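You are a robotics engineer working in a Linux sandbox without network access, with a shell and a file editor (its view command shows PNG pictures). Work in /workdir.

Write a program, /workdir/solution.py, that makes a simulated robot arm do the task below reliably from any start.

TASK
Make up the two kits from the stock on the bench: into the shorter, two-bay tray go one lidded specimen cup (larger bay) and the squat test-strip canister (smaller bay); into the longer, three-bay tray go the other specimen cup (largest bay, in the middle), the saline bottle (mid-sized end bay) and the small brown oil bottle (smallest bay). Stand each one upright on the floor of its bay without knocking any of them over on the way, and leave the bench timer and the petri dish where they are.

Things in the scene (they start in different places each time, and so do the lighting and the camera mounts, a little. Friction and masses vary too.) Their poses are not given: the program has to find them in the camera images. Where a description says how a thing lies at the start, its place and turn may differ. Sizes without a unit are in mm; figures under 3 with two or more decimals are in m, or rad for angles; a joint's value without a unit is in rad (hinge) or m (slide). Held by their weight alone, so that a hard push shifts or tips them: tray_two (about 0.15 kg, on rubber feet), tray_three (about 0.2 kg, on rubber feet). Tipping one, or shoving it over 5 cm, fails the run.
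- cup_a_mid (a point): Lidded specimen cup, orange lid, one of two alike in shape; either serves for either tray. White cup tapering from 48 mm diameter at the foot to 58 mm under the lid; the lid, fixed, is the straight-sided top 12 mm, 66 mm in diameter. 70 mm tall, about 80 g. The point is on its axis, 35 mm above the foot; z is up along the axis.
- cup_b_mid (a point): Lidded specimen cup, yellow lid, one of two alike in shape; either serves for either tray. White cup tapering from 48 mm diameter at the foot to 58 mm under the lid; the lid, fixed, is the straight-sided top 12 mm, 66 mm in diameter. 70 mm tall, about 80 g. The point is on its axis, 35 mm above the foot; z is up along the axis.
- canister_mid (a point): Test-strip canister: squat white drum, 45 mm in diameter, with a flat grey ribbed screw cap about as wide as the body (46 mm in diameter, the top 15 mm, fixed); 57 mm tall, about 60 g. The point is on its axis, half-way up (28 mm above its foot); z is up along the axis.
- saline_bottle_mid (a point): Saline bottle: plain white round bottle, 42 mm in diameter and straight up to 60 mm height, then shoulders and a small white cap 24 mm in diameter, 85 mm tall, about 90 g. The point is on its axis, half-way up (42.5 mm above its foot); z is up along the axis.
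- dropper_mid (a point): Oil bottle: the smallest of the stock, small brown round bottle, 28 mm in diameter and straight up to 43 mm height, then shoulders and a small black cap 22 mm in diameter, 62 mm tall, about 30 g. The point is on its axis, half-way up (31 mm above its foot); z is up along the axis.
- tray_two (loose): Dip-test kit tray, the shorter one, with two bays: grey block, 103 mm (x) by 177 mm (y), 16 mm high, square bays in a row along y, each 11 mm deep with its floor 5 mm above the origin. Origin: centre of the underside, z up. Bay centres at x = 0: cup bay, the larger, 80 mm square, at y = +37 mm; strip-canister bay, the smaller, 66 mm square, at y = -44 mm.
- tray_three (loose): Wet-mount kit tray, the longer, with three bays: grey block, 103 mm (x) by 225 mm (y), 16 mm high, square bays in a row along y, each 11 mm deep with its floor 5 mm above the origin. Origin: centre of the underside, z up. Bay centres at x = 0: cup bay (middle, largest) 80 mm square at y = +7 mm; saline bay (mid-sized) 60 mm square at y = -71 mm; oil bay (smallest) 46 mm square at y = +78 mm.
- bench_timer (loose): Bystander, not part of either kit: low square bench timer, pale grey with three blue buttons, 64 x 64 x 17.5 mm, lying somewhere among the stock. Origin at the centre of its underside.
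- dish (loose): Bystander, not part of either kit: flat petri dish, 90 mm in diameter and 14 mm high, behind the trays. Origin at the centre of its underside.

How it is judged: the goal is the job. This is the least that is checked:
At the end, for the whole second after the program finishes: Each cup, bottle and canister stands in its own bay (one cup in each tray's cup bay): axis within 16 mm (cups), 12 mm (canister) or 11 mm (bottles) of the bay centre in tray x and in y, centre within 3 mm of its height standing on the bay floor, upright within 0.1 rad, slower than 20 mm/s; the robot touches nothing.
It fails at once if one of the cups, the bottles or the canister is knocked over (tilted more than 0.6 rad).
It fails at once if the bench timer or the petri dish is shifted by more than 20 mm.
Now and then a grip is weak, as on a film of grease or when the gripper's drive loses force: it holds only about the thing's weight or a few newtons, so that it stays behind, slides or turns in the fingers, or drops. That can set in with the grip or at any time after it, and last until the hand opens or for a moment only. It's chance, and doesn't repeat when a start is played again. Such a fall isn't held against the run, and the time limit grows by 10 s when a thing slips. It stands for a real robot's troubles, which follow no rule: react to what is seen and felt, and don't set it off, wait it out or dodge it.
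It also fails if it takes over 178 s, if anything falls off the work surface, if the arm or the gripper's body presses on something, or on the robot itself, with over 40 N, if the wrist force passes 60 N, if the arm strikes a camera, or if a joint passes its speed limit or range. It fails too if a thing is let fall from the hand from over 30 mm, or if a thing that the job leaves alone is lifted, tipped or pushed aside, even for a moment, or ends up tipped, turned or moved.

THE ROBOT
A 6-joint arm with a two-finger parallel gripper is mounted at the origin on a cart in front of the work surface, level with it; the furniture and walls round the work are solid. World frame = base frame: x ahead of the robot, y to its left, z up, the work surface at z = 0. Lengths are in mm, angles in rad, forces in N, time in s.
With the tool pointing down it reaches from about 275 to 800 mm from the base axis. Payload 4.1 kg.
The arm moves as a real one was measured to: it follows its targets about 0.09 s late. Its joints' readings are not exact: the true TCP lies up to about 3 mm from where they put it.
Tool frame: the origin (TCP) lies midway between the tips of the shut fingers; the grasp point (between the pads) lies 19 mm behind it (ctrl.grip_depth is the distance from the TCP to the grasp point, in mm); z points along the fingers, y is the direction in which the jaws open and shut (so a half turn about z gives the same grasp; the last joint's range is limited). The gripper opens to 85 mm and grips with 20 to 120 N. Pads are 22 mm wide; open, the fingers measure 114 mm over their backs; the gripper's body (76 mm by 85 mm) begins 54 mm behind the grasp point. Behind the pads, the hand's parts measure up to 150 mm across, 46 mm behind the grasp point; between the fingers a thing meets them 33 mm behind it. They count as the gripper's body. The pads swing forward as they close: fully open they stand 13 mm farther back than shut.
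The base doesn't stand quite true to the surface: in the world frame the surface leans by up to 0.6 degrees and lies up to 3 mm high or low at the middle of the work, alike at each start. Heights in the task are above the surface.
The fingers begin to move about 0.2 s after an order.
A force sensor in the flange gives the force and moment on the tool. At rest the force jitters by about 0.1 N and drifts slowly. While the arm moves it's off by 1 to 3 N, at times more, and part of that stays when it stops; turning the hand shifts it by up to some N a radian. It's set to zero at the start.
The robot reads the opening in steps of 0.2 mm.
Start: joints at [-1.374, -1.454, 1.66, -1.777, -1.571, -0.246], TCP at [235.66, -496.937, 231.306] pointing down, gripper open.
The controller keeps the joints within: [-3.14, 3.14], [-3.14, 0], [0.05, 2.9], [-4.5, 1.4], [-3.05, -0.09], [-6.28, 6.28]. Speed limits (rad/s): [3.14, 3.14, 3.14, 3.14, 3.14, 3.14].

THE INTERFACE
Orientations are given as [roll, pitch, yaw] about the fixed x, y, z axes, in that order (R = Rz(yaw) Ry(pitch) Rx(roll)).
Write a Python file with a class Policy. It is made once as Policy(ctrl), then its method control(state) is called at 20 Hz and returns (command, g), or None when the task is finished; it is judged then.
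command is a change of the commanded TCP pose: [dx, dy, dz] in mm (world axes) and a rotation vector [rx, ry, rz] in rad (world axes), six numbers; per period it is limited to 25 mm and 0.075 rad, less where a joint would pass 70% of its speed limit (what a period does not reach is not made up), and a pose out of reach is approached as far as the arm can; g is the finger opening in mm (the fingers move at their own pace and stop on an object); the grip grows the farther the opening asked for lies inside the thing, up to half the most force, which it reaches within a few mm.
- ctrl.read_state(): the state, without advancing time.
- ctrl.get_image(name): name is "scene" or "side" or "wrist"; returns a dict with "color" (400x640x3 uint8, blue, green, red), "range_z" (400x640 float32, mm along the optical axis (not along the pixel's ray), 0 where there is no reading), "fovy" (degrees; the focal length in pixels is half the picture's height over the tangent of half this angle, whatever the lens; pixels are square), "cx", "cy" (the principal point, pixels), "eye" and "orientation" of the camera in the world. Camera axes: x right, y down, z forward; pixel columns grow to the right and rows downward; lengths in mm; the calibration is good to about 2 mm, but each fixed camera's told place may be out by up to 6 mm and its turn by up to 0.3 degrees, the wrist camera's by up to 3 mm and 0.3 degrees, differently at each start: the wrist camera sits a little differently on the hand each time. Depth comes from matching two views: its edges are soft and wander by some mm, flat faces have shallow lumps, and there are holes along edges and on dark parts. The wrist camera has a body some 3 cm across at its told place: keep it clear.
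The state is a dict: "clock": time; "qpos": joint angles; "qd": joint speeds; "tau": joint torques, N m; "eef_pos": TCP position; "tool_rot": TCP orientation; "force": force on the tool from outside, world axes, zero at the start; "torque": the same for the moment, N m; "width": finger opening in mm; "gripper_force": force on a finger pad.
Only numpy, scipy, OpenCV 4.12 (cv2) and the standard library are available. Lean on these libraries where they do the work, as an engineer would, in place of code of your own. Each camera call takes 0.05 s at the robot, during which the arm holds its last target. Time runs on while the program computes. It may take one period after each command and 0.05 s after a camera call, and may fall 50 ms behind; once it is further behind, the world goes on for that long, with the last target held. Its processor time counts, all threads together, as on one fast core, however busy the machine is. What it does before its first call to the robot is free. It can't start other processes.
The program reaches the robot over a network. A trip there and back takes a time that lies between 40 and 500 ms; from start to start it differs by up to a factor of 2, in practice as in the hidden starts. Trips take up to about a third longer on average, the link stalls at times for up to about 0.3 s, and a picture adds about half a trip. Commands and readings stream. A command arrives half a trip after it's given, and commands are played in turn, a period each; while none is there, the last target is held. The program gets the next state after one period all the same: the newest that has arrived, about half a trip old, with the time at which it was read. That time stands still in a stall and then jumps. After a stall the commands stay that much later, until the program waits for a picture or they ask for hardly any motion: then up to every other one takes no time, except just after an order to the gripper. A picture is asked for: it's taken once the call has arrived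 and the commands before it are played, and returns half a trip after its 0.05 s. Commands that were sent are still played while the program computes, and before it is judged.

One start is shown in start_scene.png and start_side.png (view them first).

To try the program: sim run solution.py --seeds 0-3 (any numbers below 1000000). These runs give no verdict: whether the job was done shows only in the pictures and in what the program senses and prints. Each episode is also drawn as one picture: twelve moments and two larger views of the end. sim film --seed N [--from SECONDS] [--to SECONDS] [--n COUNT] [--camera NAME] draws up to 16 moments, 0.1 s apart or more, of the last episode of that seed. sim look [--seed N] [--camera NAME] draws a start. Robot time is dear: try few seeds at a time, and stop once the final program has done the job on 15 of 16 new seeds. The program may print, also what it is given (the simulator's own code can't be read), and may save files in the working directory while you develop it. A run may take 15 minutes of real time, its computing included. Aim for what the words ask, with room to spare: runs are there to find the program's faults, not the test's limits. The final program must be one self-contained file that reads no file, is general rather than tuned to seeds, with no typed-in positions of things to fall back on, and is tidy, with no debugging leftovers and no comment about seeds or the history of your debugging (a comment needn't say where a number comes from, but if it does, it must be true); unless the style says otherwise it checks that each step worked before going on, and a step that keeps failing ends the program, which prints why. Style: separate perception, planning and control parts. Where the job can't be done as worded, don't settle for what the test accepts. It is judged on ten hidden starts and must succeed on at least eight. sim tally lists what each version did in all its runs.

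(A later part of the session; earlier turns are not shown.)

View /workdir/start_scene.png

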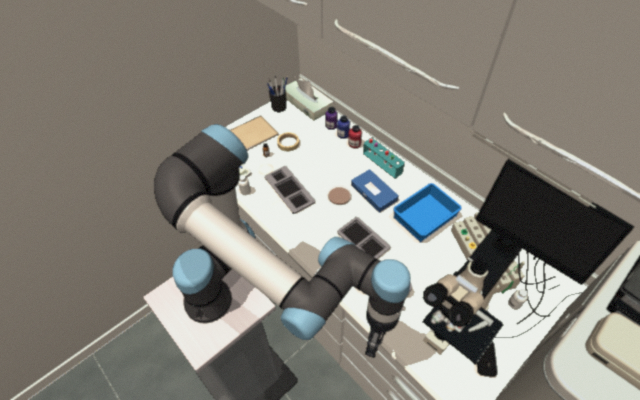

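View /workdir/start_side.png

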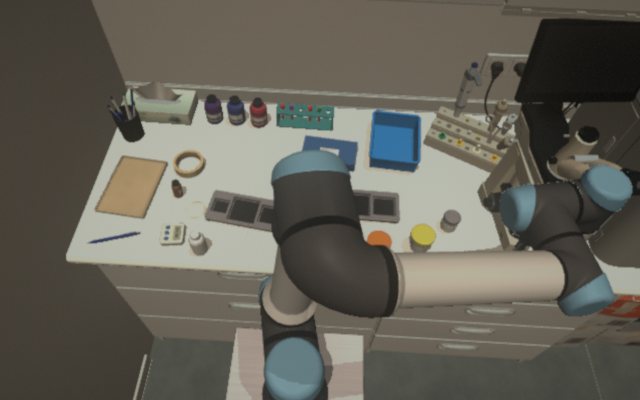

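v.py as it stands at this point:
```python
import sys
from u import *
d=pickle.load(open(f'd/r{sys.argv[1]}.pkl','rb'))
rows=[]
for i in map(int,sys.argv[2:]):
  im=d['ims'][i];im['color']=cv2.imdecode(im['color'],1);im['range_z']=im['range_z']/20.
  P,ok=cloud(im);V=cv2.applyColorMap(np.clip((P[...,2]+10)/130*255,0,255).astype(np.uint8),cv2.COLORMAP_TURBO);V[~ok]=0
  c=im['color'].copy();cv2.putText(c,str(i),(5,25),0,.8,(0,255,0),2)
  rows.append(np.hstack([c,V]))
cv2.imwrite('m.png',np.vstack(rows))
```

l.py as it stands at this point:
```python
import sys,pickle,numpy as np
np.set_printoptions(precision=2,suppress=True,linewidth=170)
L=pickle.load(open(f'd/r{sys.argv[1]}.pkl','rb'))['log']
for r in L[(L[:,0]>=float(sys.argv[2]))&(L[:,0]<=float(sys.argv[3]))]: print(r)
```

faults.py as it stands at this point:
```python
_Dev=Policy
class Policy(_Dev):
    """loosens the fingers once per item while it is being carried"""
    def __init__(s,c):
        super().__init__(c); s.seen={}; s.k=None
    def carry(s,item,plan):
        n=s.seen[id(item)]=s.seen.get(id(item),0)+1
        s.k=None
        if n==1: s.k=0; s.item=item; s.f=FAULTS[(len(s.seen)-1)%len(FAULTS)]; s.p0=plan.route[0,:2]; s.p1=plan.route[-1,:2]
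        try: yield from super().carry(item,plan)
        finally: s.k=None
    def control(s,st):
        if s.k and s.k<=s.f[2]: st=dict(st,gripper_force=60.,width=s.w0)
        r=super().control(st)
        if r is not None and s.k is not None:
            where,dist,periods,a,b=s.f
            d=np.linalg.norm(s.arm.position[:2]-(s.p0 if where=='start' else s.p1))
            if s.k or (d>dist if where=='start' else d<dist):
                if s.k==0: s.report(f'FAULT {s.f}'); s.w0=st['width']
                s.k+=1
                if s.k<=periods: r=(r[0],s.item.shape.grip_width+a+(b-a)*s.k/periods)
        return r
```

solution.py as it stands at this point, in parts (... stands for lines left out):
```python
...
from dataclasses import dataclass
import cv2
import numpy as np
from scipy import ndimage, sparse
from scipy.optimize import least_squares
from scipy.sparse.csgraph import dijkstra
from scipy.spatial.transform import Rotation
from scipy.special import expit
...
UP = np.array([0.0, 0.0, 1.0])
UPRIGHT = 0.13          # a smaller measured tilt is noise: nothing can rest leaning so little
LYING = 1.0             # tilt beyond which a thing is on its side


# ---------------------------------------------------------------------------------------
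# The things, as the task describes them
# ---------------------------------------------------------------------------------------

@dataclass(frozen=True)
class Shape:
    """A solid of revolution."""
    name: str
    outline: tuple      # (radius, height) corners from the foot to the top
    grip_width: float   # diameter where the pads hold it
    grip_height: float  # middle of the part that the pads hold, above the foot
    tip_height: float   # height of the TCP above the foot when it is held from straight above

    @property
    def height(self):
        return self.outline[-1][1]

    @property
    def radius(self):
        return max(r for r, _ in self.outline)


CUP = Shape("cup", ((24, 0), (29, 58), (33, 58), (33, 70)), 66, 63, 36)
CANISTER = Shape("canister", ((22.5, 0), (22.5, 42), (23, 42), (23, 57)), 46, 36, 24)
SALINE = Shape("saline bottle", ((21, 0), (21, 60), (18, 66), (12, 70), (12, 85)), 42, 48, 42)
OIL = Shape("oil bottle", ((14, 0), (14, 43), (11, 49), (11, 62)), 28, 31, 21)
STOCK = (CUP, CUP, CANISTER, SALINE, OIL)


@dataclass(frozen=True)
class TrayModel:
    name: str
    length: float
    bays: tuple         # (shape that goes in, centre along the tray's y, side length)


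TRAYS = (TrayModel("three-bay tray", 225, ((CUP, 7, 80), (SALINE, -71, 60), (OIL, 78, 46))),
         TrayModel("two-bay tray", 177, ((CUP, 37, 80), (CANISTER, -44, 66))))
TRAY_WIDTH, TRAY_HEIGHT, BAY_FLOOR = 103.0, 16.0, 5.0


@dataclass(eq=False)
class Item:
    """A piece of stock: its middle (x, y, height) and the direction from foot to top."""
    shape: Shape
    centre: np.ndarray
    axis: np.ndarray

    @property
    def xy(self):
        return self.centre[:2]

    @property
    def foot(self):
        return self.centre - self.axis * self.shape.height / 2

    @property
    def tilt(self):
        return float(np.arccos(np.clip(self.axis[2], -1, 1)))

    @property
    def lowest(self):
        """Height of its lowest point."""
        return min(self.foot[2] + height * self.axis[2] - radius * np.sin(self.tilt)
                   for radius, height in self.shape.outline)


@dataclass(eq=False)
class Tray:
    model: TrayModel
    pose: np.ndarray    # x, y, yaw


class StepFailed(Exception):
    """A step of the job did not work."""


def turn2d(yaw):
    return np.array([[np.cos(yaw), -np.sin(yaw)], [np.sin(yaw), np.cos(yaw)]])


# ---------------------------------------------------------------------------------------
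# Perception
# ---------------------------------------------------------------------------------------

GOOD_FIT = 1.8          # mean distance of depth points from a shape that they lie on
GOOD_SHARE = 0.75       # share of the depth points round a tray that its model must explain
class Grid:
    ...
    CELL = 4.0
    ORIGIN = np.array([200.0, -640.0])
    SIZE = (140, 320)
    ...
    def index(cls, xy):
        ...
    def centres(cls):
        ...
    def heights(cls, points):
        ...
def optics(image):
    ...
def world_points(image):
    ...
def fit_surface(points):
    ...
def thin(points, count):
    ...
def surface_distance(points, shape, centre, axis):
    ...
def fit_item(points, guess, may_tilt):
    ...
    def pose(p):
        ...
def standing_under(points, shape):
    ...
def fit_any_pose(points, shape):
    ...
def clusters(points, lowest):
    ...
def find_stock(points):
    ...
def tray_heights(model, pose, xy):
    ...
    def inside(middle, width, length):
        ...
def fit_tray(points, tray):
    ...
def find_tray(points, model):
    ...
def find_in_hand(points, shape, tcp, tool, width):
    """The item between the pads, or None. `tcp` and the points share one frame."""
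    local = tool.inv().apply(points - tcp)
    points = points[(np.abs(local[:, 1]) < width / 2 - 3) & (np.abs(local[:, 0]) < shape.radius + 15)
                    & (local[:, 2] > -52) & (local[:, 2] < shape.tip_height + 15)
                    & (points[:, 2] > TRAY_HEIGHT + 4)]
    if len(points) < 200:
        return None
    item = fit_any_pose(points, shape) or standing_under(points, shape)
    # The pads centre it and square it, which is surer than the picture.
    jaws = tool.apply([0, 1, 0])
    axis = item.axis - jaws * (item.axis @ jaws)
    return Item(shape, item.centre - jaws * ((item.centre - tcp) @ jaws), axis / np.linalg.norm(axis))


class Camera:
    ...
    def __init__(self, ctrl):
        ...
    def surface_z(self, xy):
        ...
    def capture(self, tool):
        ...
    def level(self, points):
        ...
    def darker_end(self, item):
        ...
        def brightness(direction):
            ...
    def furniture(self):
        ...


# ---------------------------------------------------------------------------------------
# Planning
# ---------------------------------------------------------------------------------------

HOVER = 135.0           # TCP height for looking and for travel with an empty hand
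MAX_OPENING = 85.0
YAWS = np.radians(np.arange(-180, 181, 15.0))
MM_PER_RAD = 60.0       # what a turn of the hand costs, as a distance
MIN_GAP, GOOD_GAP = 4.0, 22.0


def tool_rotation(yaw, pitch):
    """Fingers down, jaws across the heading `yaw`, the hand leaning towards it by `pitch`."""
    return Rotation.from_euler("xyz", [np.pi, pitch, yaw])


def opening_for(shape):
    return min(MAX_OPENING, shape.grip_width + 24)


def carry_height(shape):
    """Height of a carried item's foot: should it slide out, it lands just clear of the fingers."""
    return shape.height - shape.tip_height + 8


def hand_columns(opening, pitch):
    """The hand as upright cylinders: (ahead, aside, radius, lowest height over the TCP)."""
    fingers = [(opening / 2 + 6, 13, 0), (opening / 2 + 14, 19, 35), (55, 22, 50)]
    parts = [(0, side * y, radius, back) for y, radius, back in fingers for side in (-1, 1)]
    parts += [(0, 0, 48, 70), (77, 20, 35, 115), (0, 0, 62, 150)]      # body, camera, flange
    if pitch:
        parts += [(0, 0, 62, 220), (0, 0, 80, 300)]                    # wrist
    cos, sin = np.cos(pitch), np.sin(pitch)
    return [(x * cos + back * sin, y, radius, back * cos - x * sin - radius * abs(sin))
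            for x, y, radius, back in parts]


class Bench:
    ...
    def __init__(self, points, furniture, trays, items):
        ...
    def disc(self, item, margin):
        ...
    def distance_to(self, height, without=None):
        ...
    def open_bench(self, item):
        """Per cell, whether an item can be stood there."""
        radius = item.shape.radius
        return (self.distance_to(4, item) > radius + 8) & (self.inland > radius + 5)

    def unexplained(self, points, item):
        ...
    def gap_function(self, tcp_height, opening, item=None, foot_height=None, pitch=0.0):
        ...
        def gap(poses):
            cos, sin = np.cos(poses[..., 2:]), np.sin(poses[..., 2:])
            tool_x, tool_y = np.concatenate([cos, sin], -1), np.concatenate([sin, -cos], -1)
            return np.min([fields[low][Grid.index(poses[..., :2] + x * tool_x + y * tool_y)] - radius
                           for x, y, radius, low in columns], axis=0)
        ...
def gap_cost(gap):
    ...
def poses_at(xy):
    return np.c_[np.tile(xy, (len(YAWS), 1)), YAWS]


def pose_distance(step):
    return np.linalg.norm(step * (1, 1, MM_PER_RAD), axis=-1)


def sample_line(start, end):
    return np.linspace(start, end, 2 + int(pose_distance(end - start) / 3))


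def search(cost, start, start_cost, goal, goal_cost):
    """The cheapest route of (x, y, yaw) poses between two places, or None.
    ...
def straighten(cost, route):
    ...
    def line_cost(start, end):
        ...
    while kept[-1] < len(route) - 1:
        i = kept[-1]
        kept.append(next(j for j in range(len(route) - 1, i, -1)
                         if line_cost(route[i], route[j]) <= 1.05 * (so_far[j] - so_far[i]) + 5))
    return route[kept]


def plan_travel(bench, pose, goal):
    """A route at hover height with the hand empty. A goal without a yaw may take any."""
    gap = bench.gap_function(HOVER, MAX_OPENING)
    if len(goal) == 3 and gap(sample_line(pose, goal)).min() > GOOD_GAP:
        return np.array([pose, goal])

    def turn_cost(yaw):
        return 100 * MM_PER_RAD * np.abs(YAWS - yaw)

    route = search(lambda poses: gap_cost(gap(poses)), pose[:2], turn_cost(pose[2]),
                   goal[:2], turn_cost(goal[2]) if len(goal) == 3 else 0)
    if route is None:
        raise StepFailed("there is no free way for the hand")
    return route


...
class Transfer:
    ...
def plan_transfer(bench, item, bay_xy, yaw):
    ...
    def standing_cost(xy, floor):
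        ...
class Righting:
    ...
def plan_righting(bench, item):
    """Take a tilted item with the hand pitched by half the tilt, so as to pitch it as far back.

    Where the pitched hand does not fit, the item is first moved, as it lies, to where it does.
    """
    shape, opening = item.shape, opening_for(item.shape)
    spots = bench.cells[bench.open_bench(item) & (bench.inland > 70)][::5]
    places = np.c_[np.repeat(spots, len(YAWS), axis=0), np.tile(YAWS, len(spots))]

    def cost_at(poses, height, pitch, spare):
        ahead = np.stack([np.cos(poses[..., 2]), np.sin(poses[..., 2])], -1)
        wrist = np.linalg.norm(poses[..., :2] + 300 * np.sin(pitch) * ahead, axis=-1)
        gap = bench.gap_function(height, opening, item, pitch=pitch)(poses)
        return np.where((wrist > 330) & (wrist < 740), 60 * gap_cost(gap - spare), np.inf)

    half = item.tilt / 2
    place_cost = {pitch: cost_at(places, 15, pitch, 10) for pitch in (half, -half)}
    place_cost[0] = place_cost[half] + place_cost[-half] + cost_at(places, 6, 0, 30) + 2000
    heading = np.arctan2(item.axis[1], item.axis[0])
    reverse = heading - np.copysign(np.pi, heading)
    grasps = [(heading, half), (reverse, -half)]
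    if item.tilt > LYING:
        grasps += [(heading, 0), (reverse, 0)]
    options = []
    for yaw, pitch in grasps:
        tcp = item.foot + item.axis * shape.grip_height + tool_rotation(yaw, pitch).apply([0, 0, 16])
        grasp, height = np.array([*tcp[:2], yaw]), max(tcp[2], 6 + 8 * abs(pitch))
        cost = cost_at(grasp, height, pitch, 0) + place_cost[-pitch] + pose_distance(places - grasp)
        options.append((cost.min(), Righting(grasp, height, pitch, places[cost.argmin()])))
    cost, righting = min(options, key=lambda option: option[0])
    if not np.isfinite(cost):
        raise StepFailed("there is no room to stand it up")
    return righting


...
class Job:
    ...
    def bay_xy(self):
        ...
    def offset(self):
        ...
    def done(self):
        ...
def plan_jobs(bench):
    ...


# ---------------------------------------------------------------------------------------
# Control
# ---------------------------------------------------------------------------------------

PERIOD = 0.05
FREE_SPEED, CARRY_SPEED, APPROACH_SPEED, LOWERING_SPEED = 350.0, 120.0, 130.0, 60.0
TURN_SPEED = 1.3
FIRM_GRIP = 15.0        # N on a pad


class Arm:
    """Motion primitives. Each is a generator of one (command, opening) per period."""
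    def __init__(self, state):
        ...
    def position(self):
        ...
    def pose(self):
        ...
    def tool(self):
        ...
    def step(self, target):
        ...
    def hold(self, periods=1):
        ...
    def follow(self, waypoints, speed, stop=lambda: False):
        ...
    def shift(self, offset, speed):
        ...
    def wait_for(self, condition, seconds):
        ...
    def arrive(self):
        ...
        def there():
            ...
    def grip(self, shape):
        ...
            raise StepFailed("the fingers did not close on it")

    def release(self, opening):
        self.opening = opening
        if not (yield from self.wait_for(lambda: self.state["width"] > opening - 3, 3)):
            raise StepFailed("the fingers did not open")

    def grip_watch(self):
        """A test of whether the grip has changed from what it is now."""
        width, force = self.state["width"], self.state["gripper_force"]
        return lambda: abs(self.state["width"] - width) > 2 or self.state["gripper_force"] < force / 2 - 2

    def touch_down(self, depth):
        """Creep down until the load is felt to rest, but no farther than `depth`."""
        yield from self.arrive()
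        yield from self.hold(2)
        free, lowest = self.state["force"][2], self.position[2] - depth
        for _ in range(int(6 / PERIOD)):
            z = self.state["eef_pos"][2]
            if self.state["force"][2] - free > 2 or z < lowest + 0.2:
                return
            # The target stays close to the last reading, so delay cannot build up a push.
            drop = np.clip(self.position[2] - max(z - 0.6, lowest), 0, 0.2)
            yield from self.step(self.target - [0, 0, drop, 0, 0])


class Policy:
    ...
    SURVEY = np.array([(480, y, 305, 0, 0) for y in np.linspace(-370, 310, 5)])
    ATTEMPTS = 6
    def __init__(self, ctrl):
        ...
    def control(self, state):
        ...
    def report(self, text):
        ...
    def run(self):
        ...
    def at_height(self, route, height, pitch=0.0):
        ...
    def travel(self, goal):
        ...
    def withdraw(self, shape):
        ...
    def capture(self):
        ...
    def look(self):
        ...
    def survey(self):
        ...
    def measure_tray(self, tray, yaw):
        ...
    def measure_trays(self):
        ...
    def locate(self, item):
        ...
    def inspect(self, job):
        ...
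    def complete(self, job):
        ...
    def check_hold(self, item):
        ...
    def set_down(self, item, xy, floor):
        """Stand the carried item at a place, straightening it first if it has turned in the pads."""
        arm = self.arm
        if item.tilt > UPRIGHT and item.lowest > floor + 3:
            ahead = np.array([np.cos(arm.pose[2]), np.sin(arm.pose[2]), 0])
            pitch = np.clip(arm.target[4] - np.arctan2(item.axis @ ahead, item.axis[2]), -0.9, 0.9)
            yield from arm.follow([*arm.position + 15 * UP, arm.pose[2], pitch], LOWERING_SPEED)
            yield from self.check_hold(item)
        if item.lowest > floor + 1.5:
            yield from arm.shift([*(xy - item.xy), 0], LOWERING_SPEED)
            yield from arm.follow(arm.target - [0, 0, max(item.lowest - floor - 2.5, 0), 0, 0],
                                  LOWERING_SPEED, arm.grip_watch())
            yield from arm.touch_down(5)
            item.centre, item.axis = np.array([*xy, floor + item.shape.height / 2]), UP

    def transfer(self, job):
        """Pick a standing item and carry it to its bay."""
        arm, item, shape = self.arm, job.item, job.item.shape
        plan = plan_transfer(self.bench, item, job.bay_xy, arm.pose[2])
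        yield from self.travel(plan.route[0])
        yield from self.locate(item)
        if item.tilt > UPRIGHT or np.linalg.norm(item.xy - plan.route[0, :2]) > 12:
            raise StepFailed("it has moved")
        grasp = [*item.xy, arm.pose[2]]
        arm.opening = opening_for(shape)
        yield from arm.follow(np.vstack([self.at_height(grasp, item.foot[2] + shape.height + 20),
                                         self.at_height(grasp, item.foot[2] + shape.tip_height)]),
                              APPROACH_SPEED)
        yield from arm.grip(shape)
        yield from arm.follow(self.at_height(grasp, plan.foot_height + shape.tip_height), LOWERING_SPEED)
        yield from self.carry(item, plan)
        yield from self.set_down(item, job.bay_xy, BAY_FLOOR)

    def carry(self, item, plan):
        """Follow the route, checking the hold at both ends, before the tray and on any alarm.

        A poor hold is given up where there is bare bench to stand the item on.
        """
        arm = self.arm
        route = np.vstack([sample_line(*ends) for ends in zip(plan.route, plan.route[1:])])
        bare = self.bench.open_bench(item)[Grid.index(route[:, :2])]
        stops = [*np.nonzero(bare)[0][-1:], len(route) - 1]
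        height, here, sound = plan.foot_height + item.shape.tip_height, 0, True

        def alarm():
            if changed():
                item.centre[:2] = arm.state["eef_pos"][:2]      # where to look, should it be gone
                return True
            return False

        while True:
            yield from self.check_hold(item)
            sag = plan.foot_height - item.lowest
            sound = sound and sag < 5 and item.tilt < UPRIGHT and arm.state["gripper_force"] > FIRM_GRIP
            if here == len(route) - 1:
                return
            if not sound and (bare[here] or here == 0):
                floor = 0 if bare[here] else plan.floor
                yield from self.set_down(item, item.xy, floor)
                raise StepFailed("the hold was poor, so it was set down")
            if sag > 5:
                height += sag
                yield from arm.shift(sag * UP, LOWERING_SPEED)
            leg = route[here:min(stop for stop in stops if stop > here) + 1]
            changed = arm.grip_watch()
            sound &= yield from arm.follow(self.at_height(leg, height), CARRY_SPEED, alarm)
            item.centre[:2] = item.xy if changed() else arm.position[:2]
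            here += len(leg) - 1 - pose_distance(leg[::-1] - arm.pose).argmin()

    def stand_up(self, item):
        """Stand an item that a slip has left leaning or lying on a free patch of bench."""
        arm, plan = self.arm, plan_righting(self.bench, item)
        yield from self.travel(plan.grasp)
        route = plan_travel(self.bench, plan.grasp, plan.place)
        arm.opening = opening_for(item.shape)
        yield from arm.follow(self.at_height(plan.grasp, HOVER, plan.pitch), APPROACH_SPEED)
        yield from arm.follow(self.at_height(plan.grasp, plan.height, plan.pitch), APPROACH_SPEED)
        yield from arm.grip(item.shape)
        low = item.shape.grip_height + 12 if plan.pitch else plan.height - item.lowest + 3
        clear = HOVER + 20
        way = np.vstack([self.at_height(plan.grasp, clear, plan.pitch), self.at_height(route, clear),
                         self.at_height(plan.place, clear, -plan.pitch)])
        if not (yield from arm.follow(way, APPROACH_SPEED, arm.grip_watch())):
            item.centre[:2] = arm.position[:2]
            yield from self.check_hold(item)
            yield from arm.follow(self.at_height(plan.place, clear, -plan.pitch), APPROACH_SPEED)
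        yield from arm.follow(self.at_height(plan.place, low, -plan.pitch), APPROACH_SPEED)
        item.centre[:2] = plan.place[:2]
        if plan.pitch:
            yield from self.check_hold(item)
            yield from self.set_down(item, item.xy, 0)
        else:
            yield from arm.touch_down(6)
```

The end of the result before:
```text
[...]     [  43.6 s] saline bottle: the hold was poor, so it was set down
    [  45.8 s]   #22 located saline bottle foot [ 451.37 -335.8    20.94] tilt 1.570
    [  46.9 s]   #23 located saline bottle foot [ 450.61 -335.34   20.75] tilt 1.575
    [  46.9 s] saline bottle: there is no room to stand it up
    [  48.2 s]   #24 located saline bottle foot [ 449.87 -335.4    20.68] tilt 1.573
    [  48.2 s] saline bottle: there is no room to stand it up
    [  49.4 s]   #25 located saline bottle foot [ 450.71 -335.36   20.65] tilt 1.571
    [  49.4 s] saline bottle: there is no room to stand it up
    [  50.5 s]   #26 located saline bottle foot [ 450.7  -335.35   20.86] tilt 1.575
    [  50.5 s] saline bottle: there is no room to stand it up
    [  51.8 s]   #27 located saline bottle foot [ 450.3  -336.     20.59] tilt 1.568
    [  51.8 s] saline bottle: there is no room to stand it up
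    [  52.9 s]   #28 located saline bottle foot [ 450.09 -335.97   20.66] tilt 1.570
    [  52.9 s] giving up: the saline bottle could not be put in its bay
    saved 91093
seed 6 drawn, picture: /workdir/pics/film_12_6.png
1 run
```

```bash
cd /workdir; python3 v.py 91093 20 21 23; python3 l.py 91093 42.5 44; sim film --seed 6 --from 42.7 --to 43.9 --n 12 --camera wrist
```

View /workdir/m.png

View /workdir/pics/part_3_6.png

```text
[  42.5   400.81 -235.4    99.69    0.4    -0.63   -1.21   38.76   60.3   403.86 -234.     99.77   14.  ]
[  42.54  400.82 -235.4    99.69    0.63   -0.56   -1.48   38.76   60.29  406.99 -232.49   99.78   14.  ]
[  42.59  400.81 -235.4    99.68    0.29   -0.35   -1.38   38.76   60.3   411.2  -230.45   99.77   14.  ]
[  42.64  400.87 -235.36   99.66    0.06   -1.01   -1.23   38.76   60.    416.49 -227.9    99.77   14.  ]
[  42.7   401.64 -235.01   99.68    0.58   -0.77   -1.38   38.76   60.    421.88 -225.29   99.74   14.  ]
[  42.74  402.96 -234.37   99.69    0.12   -0.36   -1.39   38.76   60.    427.27 -222.69   99.71   14.  ]
[  42.8   405.99 -232.91   99.66    0.15   -1.23   -1.     38.76   60.    432.66 -220.08   99.68   14.  ]
[  42.85  409.49 -231.29   99.7     0.28   -1.2    -1.4    38.76   60.    438.05 -217.48   99.65   14.  ]
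[  42.89  413.02 -229.54   99.7     0.27   -1.19   -0.99   38.76   60.    443.44 -214.87   99.62   14.  ]
[  42.92  416.26 -227.99   99.7     0.14   -1.27   -0.24   38.76   60.    447.75 -212.78   99.6    14.  ]
[  43.    424.14 -224.19   99.66    0.47   -0.58   -0.4    38.76   60.    450.99 -211.22   99.59   14.  ]
[  43.04  428.65 -222.04   99.66    0.76   -0.47   -1.02   38.76   60.    453.14 -210.18   99.57   14.  ]
[  43.08  433.14 -219.86   99.64    0.42   -0.59   -0.12   38.76   60.    454.22 -209.66   99.57   14.  ]
[  43.15  440.29 -216.45   99.65    1.25   -0.4     0.05   38.76   60.    454.22 -209.66   99.57   14.  ]
[  43.19  444.3  -214.5    99.64    0.95   -0.03    0.11   38.76   60.    454.22 -209.66   99.57   14.  ]
[  43.25  448.84 -212.29   99.6     1.36   -0.29   -0.02   38.76   60.    454.22 -209.66   99.57   14.  ]
[  43.3   451.62 -210.92   99.59    1.12   -0.88    0.31   38.76   60.    454.22 -209.66   99.57   14.  ]
[  43.35  453.31 -210.09   99.59    1.54   -0.99    0.05   41.82    0.    454.22 -209.66   99.57   66.  ]
[  43.83  454.25 -209.65   99.56    1.11   -1.11    0.22   16.66    0.    454.22 -209.66   99.57   66.  ]
[  43.89  454.24 -209.65   99.57    1.12   -1.14    0.39   14.11    0.    454.22 -209.66   99.57   66.  ]
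[  43.93  454.24 -209.65   99.56    1.32   -1.02    0.39   13.94    0.    454.22 -209.66   99.57   66.  ]
[  43.99  454.23 -209.67   99.57    1.35   -1.06    0.42   13.94    0.    454.22 -209.66   99.57   66.  ]
picture: /workdir/pics/part_3_6.png
```

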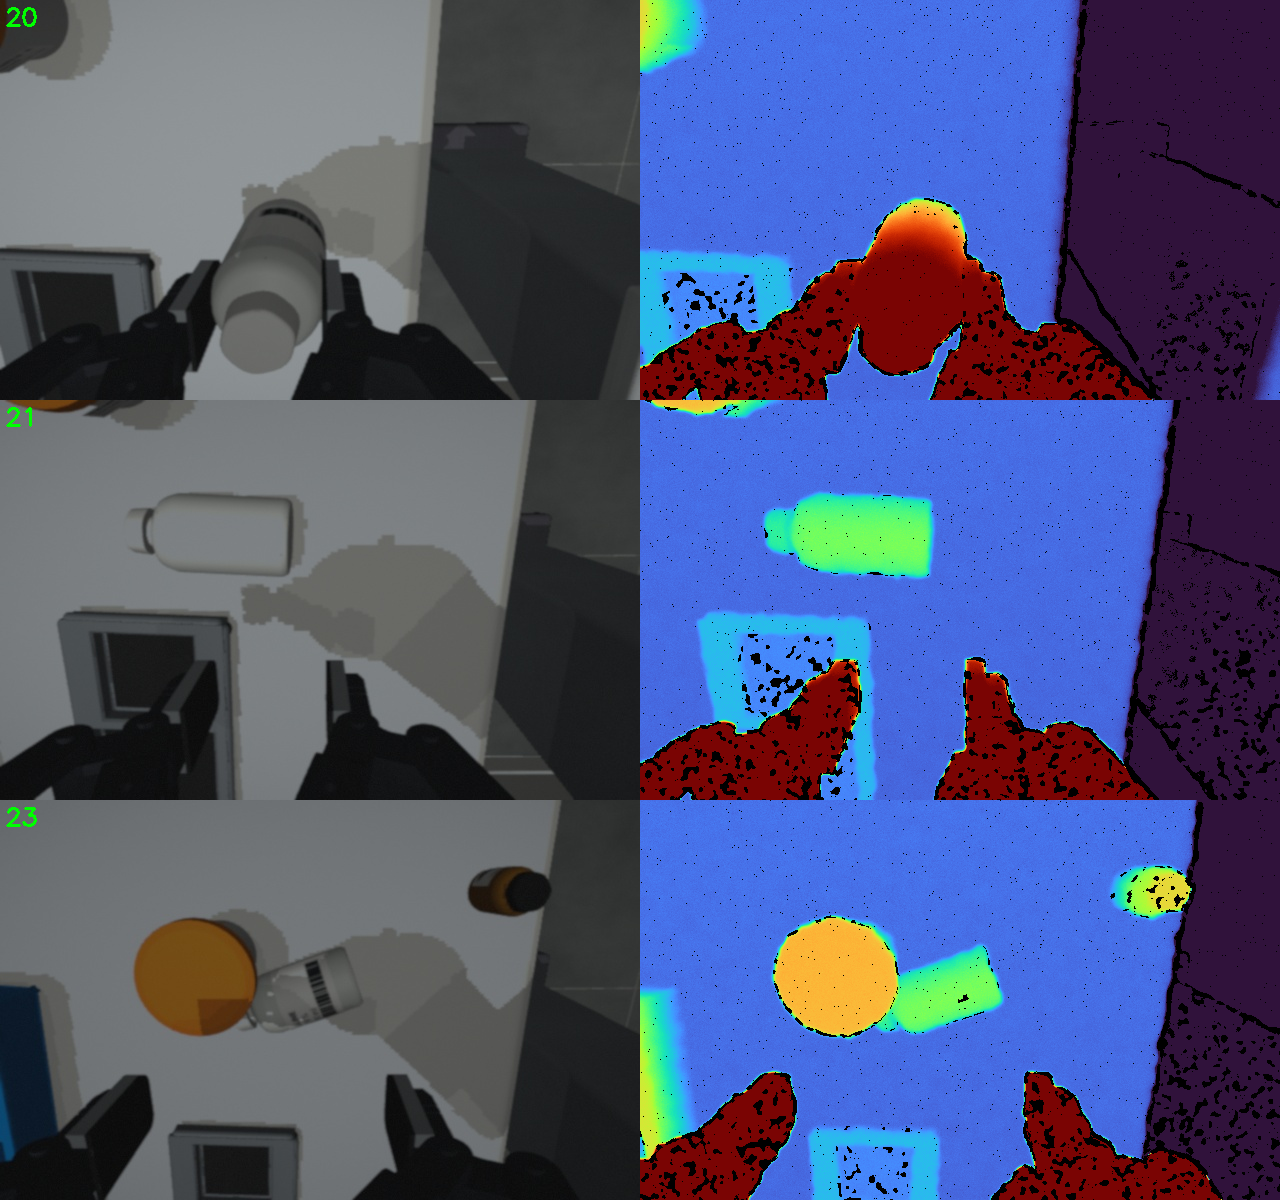

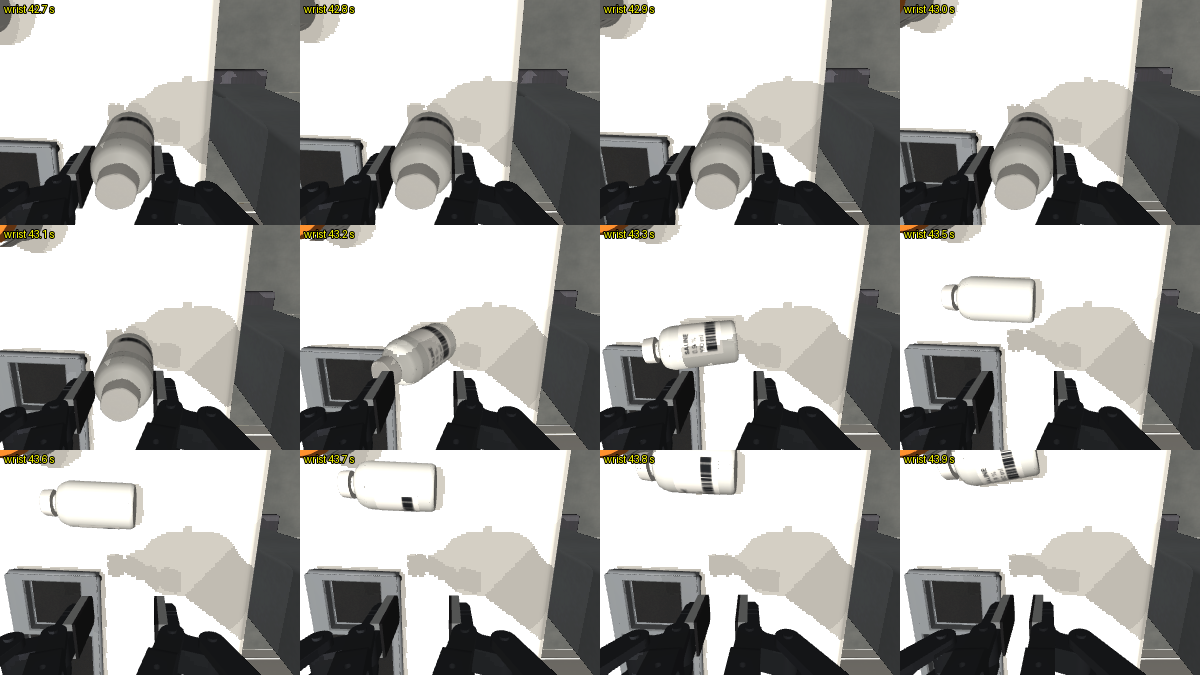

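```bash
cd /workdir; python3 - <<'E'
s=open('solution.py').read()
def rep(a,b):
    global s
    assert s.count(a)==1,a
    s=s.replace(a,b)
def between(a,b,new):
    global s
    i=s.index(a); j=s.index(b,i) if b else len(s)
    s=s[:i]+new+s[j:]
between("def carry_height","def hand_columns","")
rep('''MAX_OPENING = 85.0
''','''SKIM, CROSS, LEAP = 8.0, 24.0, 105.0    # carried foot over bare bench, over trays, over stock
HOP = 36.0              # longest move between checks of the hold where the bench is not bare
MAX_OPENING = 85.0
''')
rep('''    # The pads centre it''','''    if np.linalg.norm(item.xy - tcp[:2]) > 35:
        return None
    # The pads centre it''')
rep('''        radius = item.shape.radius
        return (self.distance_to(4, item) > radius + 8) & (self.inland > radius + 5)''','''        foot_radius = item.shape.outline[0][0]
        return np.minimum(self.distance_to(4, item), self.inland) > foot_radius + 9''')
between("def sample_line","def plan_travel",'''def heading(poses):
    return np.stack([np.cos(poses[..., 2]), np.sin(poses[..., 2])], -1)


def sample_line(start, end):
    return np.linspace(start, end, 2 + int(pose_distance(end - start) / 3))


def move_cost(starts, ends, rate, sideways):
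    """Cost of short moves: `rate` per mm, and `sideways` per mm across the jaws' direction."""
    step = ends - starts
    return pose_distance(step) * rate + sideways * np.abs((step[:, :2] * heading(starts)).sum(1))


def search(cost, start, start_cost, goal, goal_cost, sideways=0.0):
    """The cheapest route of (x, y, yaw) poses between two places, or None.

    `cost` maps poses to a cost per mm; the start and goal costs are given per yaw in YAWS.
    """
    step = 12.0
    xs, ys = (np.arange(low + (origin - low) % step, high, step)
              for origin, low, high in zip(start, *WORKSPACE))
    poses = np.stack(np.meshgrid(xs, ys, YAWS, indexing="ij"), -1)
    ids = np.arange(poses[..., 0].size).reshape(poses.shape[:3])
    poses = poses.reshape(-1, 3)
    rate = cost(poses)
    pairs = [(ids[:-1], ids[1:]), (ids[:, :-1], ids[:, 1:]), (ids[..., :-1], ids[..., 1:]),
             (ids[:-1, :-1], ids[1:, 1:]), (ids[:-1, 1:], ids[1:, :-1])]
    a, b = (np.concatenate([pair[k].ravel() for pair in pairs]) for k in (0, 1))
    weights = move_cost(poses[a], poses[b], (rate[a] + rate[b]) / 2, sideways)
    # One more node, joined to the start at every yaw, is the source.
    first, last = (ids[np.abs(xs - x).argmin(), np.abs(ys - y).argmin()] for x, y in (start, goal))
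    source = len(poses)
    a, b, weights = np.r_[a, np.full(len(first), source)], np.r_[b, first], np.r_[weights, start_cost + 1]
    usable = np.isfinite(weights)
    graph = sparse.csr_matrix((weights[usable], (a[usable], b[usable])), (source + 1,) * 2)
    total, before = dijkstra(graph, directed=False, indices=source, return_predecessors=True)
    if not np.isfinite(total[last] + goal_cost).any():
        return None
    nodes = [last[np.argmin(total[last] + goal_cost)]]
    while before[nodes[-1]] != source:
        nodes.append(before[nodes[-1]])
    route = poses[nodes[::-1]]
    return straighten(np.vstack([route, [*goal, route[-1, 2]]]), cost, sideways)


def straighten(route, cost, sideways):
    """Replace runs of lattice steps by straight lines that cost hardly more."""
    def line_cost(start, end):
        line = sample_line(start, end)
        return move_cost(line[:-1], line[1:], np.minimum(cost(line[1:]), 100), sideways).sum()

    so_far = np.r_[0, np.cumsum([line_cost(*ends) for ends in zip(route, route[1:])])]
    kept = [0]
    while kept[-1] < len(route) - 1:
        i = kept[-1]
        kept.append(next(j for j in range(len(route) - 1, i, -1)
                         if line_cost(route[i], route[j]) <= 1.03 * (so_far[j] - so_far[i]) + 5))
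    return route[kept]


''')
rep('''YAWS = np''','''WORKSPACE = ((300, -520), (650, 520))   # corners of the area that the TCP keeps to
YAWS = np''')
rep('''            cos, sin = np.cos(poses[..., 2:]), np.sin(poses[..., 2:])
            tool_x, tool_y = np.concatenate([cos, sin], -1), np.concatenate([sin, -cos], -1)
''','''            tool_x = heading(poses)
            tool_y = tool_x[..., ::-1] * (1, -1)
''')
between("@dataclass\nclass Transfer","@dataclass\nclass Righting",'''@dataclass
class Leg:
    """A stretch of a carry, with a check of the hold before it."""
    route: np.ndarray       # closely spaced (x, y, yaw) poses
    foot_height: float


def split_into_legs(route, open_bench):
    """Long low legs over bare bench and short higher ones elsewhere."""
    bare = ndimage.binary_opening(open_bench[Grid.index(route[:, :2])], np.ones(8))
    edges = [0, *np.nonzero(np.diff(bare))[0] + 1, len(route)]
    legs = []
    for start, end in zip(edges, edges[1:]):
        part = route[start:end]
        if bare[start]:
            legs.append(Leg(part, SKIM))
        else:
            travelled = np.r_[0, np.cumsum(np.linalg.norm(np.diff(part[:, :2], axis=0), axis=1))]
            cuts = np.linspace(0, travelled[-1], int(travelled[-1] / HOP) + 2)[1:-1]
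            legs += [Leg(piece, CROSS) for piece in np.split(part, np.searchsorted(travelled, cuts))]
    return legs


def plan_transfer(bench, item, bay_xy, yaw):
    """The legs from an item to its bay; their ends give the grasp and the release.

    The item goes low, over bare bench and along the jaws' direction wherever it can:
    if it slips it then has no fall, and the pads keep it upright.
    """
    shape, opening = item.shape, opening_for(item.shape)
    hover_gap = bench.gap_function(HOVER, MAX_OPENING)

    def standing_cost(xy, floor):
        gap = bench.gap_function(floor + shape.tip_height, opening, item)
        return 60 * gap_cost(np.minimum(gap(poses_at(xy)), hover_gap(poses_at(xy))))

    start_cost = standing_cost(item.xy, item.foot[2]) + 0.3 * MM_PER_RAD * np.abs(YAWS - yaw)
    goal_cost = standing_cost(bay_xy, BAY_FLOOR)
    open_bench = bench.open_bench(item)
    risk = 5.0 * ~open_bench + 4 * np.clip(1 - bench.inland / 70, 0, 1)
    for lowest, highest in ((SKIM, CROSS), (LEAP, LEAP)):
        gap = bench.gap_function(lowest + shape.tip_height, shape.grip_width, item, highest)
        route = search(lambda poses: gap_cost(gap(poses)) + risk[Grid.index(poses[..., :2])],
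                       item.xy, start_cost, bay_xy, goal_cost, sideways=4.0)
        if route is not None:
            route = np.vstack([sample_line(*ends) for ends in zip(route, route[1:])])
            return [Leg(route, LEAP)] if lowest == LEAP else split_into_legs(route, open_bench)
    raise StepFailed("there is no room to move it")


''')
between("        ahead = np.stack([np.cos(poses","        gap = bench.gap_function(height",'''        wrist = np.linalg.norm(poses[..., :2] + 300 * np.sin(pitch) * heading(poses), axis=-1)
''')
between("    heading = np.arctan2","        grasp, height = ",'''    lean = np.arctan2(item.axis[1], item.axis[0])
    reverse = lean - np.copysign(np.pi, lean)
    grasps = [(lean, half, shape.grip_height), (reverse, -half, shape.grip_height)]
    if item.tilt > LYING:
        holds = [shape.grip_height] if shape is CUP else [shape.grip_height, 14]
        grasps += [(yaw, 0, along) for yaw in (lean, reverse) for along in holds]
    options = []
    for yaw, pitch, along in grasps:
        tcp = item.foot + item.axis * along + tool_rotation(yaw, pitch).apply([0, 0, 16])
''')
rep('''            ahead = np.array([np.cos(arm.pose[2]), np.sin(arm.pose[2]), 0])
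            pitch = np.clip(arm.target[4] - np.arctan2(item.axis @ ahead, item.axis[2]), -0.9, 0.9)
''','''            lean = np.arctan2(item.axis[:2] @ heading(arm.pose), item.axis[2])
            pitch = np.clip(arm.target[4] - lean, -0.9, 0.9)
''')
rep("350.0, 120.0, 130.0, 60.0","350.0, 90.0, 130.0, 50.0")
between("    def grip_watch","    def touch_down",'''    def grip_watch(self):
        """A test of whether the grip has changed from what it is now, or the load meets something."""
        then = self.state

        def changed():
            now = self.state
            return (abs(now["width"] - then["width"]) > 2
                    or now["gripper_force"] < 0.7 * then["gripper_force"] - 2
                    or np.linalg.norm(now["force"] - then["force"]) > 14)
        return changed

''')
between("    def transfer","    def stand_up",'''    def transfer(self, job):
        """Pick a standing item and carry it to its bay."""
        arm, item, shape = self.arm, job.item, job.item.shape
        legs = plan_transfer(self.bench, item, job.bay_xy, arm.pose[2])
        yield from self.travel(legs[0].route[0])
        yield from self.locate(item)
        if item.tilt > UPRIGHT or np.linalg.norm(item.xy - legs[0].route[0, :2]) > 12:
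            raise StepFailed("it has moved")
        grasp = [*item.xy, arm.pose[2]]
        arm.opening = opening_for(shape)
        yield from arm.follow(np.vstack([self.at_height(grasp, item.foot[2] + shape.height + 20),
                                         self.at_height(grasp, item.foot[2] + shape.tip_height)]),
                              APPROACH_SPEED)
        yield from arm.grip(shape)
        yield from self.carry(item, legs)
        yield from self.check_hold(item)
        yield from self.set_down(item, job.bay_xy, BAY_FLOOR)

    def carry(self, item, legs):
        """Follow the legs, checking the hold before each one and whenever the grip changes.

        A poor hold is given up at the first place where the item can stand.
        """
        arm, open_bench = self.arm, self.bench.open_bench(item)
        floor, sound, slid, legs = item.foot[2], True, 0.0, list(legs)
        while legs:
            leg = legs[0]
            height = leg.foot_height + item.shape.tip_height + slid
            yield from arm.follow(self.at_height(arm.pose, height), LOWERING_SPEED)
            yield from self.check_hold(item)
            sag = leg.foot_height - item.lowest
            sound = sound and sag < 4 and item.tilt < UPRIGHT and arm.state["gripper_force"] > FIRM_GRIP
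            if not sound and floor is not None:
                yield from self.set_down(item, item.xy, floor)
                raise StepFailed("the hold was poor, so it was set down")
            if item.lowest < TRAY_HEIGHT - 2 < leg.foot_height:
                if slid:
                    raise StepFailed("it keeps sinking in the fingers")
                slid = sag
                continue
            yield from self.carry_along(item, leg, height)
            reached = len(leg.route) - 1 - pose_distance(leg.route[::-1] - arm.pose).argmin()
            if reached < len(leg.route) - 1:
                sound, legs[0] = False, Leg(leg.route[reached:], leg.foot_height)
            else:
                legs.pop(0)
            floor = 0.0 if open_bench[Grid.index(arm.position[:2])] else None

    def carry_along(self, item, leg, height):
        """Move along a leg until its end or a change in the grip."""
        arm = self.arm
        finished = yield from arm.follow(self.at_height(leg.route, height), CARRY_SPEED, arm.grip_watch())
        item.centre[:2] = (arm.position if finished else arm.state["eef_pos"])[:2]

''')
open('solution.py','w').write(s)
f=open('faults.py').read()
f=f.replace("s.p0=plan.route[0,:2]; s.p1=plan.route[-1,:2]","s.p0=plan[0].route[0,:2]; s.p1=plan[-1].route[-1,:2]")
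open('faults.py','w').write(f)
E
cat > t4.py <<'E'
from solution import *
import pickle,glob,time,sys
def load(f):
    d=pickle.load(open(f,'rb'))
    for im in d['ims']:
        if im['range_z'].dtype==np.uint16: im['range_z']=(im['range_z']/20).astype(np.float32); im['color']=cv2.imdecode(im['color'],1)
    return d
def bench_of(d):
    c=Camera(None)
    V=[world_points(im) for im in d['ims'][1:6] if im['st']['eef_pos'][2]>250];V=[v[v[:,2]<220] for v in V]
    c.surface=fit_surface(np.vstack(V));P=np.vstack([c.level(v) for v in V])
    F=world_points(d['ims'][0]);F=F[(F[:,0]>315)&(F[:,2]>130)&(F[:,2]<550)]
    return Bench(P,F,[find_tray(P,m) for m in TRAYS],find_stock(P))
if __name__=='__main__':
  out=[]
  for f in sorted(glob.glob('d/r*.pkl'))[:6]:
    b=bench_of(load(f));K=2.5
    I=cv2.applyColorMap((np.clip(b.relief,0,60)*4).astype(np.uint8),cv2.COLORMAP_BONE);I[b.inland==0]=(60,0,0)
    I=cv2.resize(I,None,fx=K,fy=K,interpolation=0)
    px=lambda p:tuple(((p[:2]-Grid.ORIGIN)/4*K).astype(int)[::-1].tolist())
    for it in b.items: cv2.circle(I,px(it.xy),int(it.shape.radius/4*K),(0,200,200))
    for j in plan_jobs(b):
        t=time.time();legs=plan_transfer(b,j.item,j.bay_xy,-1.57);R=np.vstack([l.route for l in legs])
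        print(f,j.item.shape.name,len(legs),round(time.time()-t,2),np.linalg.norm(np.diff(R[:,:2],axis=0),axis=1).sum().round(),np.abs(np.diff(R[:,2])).sum().round(1))
        for l in legs:
            col=(0,255,0) if l.foot_height==SKIM else (0,0,255) if l.foot_height==CROSS else (255,0,255)
            for p in l.route: cv2.circle(I,px(p),1,col)
            for p in l.route[::12]:
                v=np.array([np.sin(p[2]),-np.cos(p[2])])*14;cv2.line(I,px(p[:2]-v),px(p[:2]+v),(255,255,255))
        j.item.centre=np.r_[j.bay_xy,5+j.item.shape.height/2]
    out.append(I[::-1,::-1])
  cv2.imwrite('m.png',np.vstack([np.hstack(out[i:i+2]) for i in (0,2,4)]))
E
OMP_NUM_THREADS=1 python3 t4.py
```

View /workdir/m.png

```text
d/r02012.pkl canister 6 0.25 169.0 0.0
d/r02012.pkl cup 4 0.28 205.0 1.6
d/r02012.pkl saline bottle 8 0.6 751.0 3.9
d/r02012.pkl oil bottle 4 0.54 586.0 3.9
d/r02012.pkl cup 4 0.37 470.0 2.4
d/r03980.pkl saline bottle 6 0.24 207.0 0.8
d/r03980.pkl cup 4 0.3 272.0 2.9
d/r03980.pkl canister 4 0.37 290.0 3.1
d/r03980.pkl oil bottle 6 0.66 751.0 4.7
d/r03980.pkl cup 4 0.32 357.0 2.4
d/r13550.pkl canister 4 0.3 365.0 0.8
d/r13550.pkl cup 3 0.23 105.0 0.0
d/r13550.pkl oil bottle 4 0.35 401.0 0.8
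d/r13550.pkl saline bottle 5 0.22 166.0 0.0
d/r13550.pkl cup 4 0.56 411.0 3.9
d/r91093.pkl saline bottle 4 0.23 157.0 0.8
d/r91093.pkl cup 4 0.26 175.0 1.6
d/r91093.pkl cup 4 0.34 392.0 2.4
d/r91093.pkl canister 4 0.4 447.0 3.1
d/r91093.pkl oil bottle 4 0.38 505.0 2.4
d/r92738.pkl saline bottle 4 0.25 307.0 0.8
d/r92738.pkl oil bottle 4 0.27 183.0 0.0
d/r92738.pkl cup 6 0.38 404.0 3.1
d/r92738.pkl cup 4 0.26 416.0 2.4
d/r92738.pkl canister 6 0.4 736.0 2.4
d/r97447.pkl saline bottle 7 0.25 429.0 0.8
d/r97447.pkl cup 4 0.39 529.0 2.4
d/r97447.pkl oil bottle 4 0.31 439.0 1.6
d/r97447.pkl canister 4 0.32 384.0 2.4
d/r97447.pkl cup 4 0.31 356.0 2.4
```

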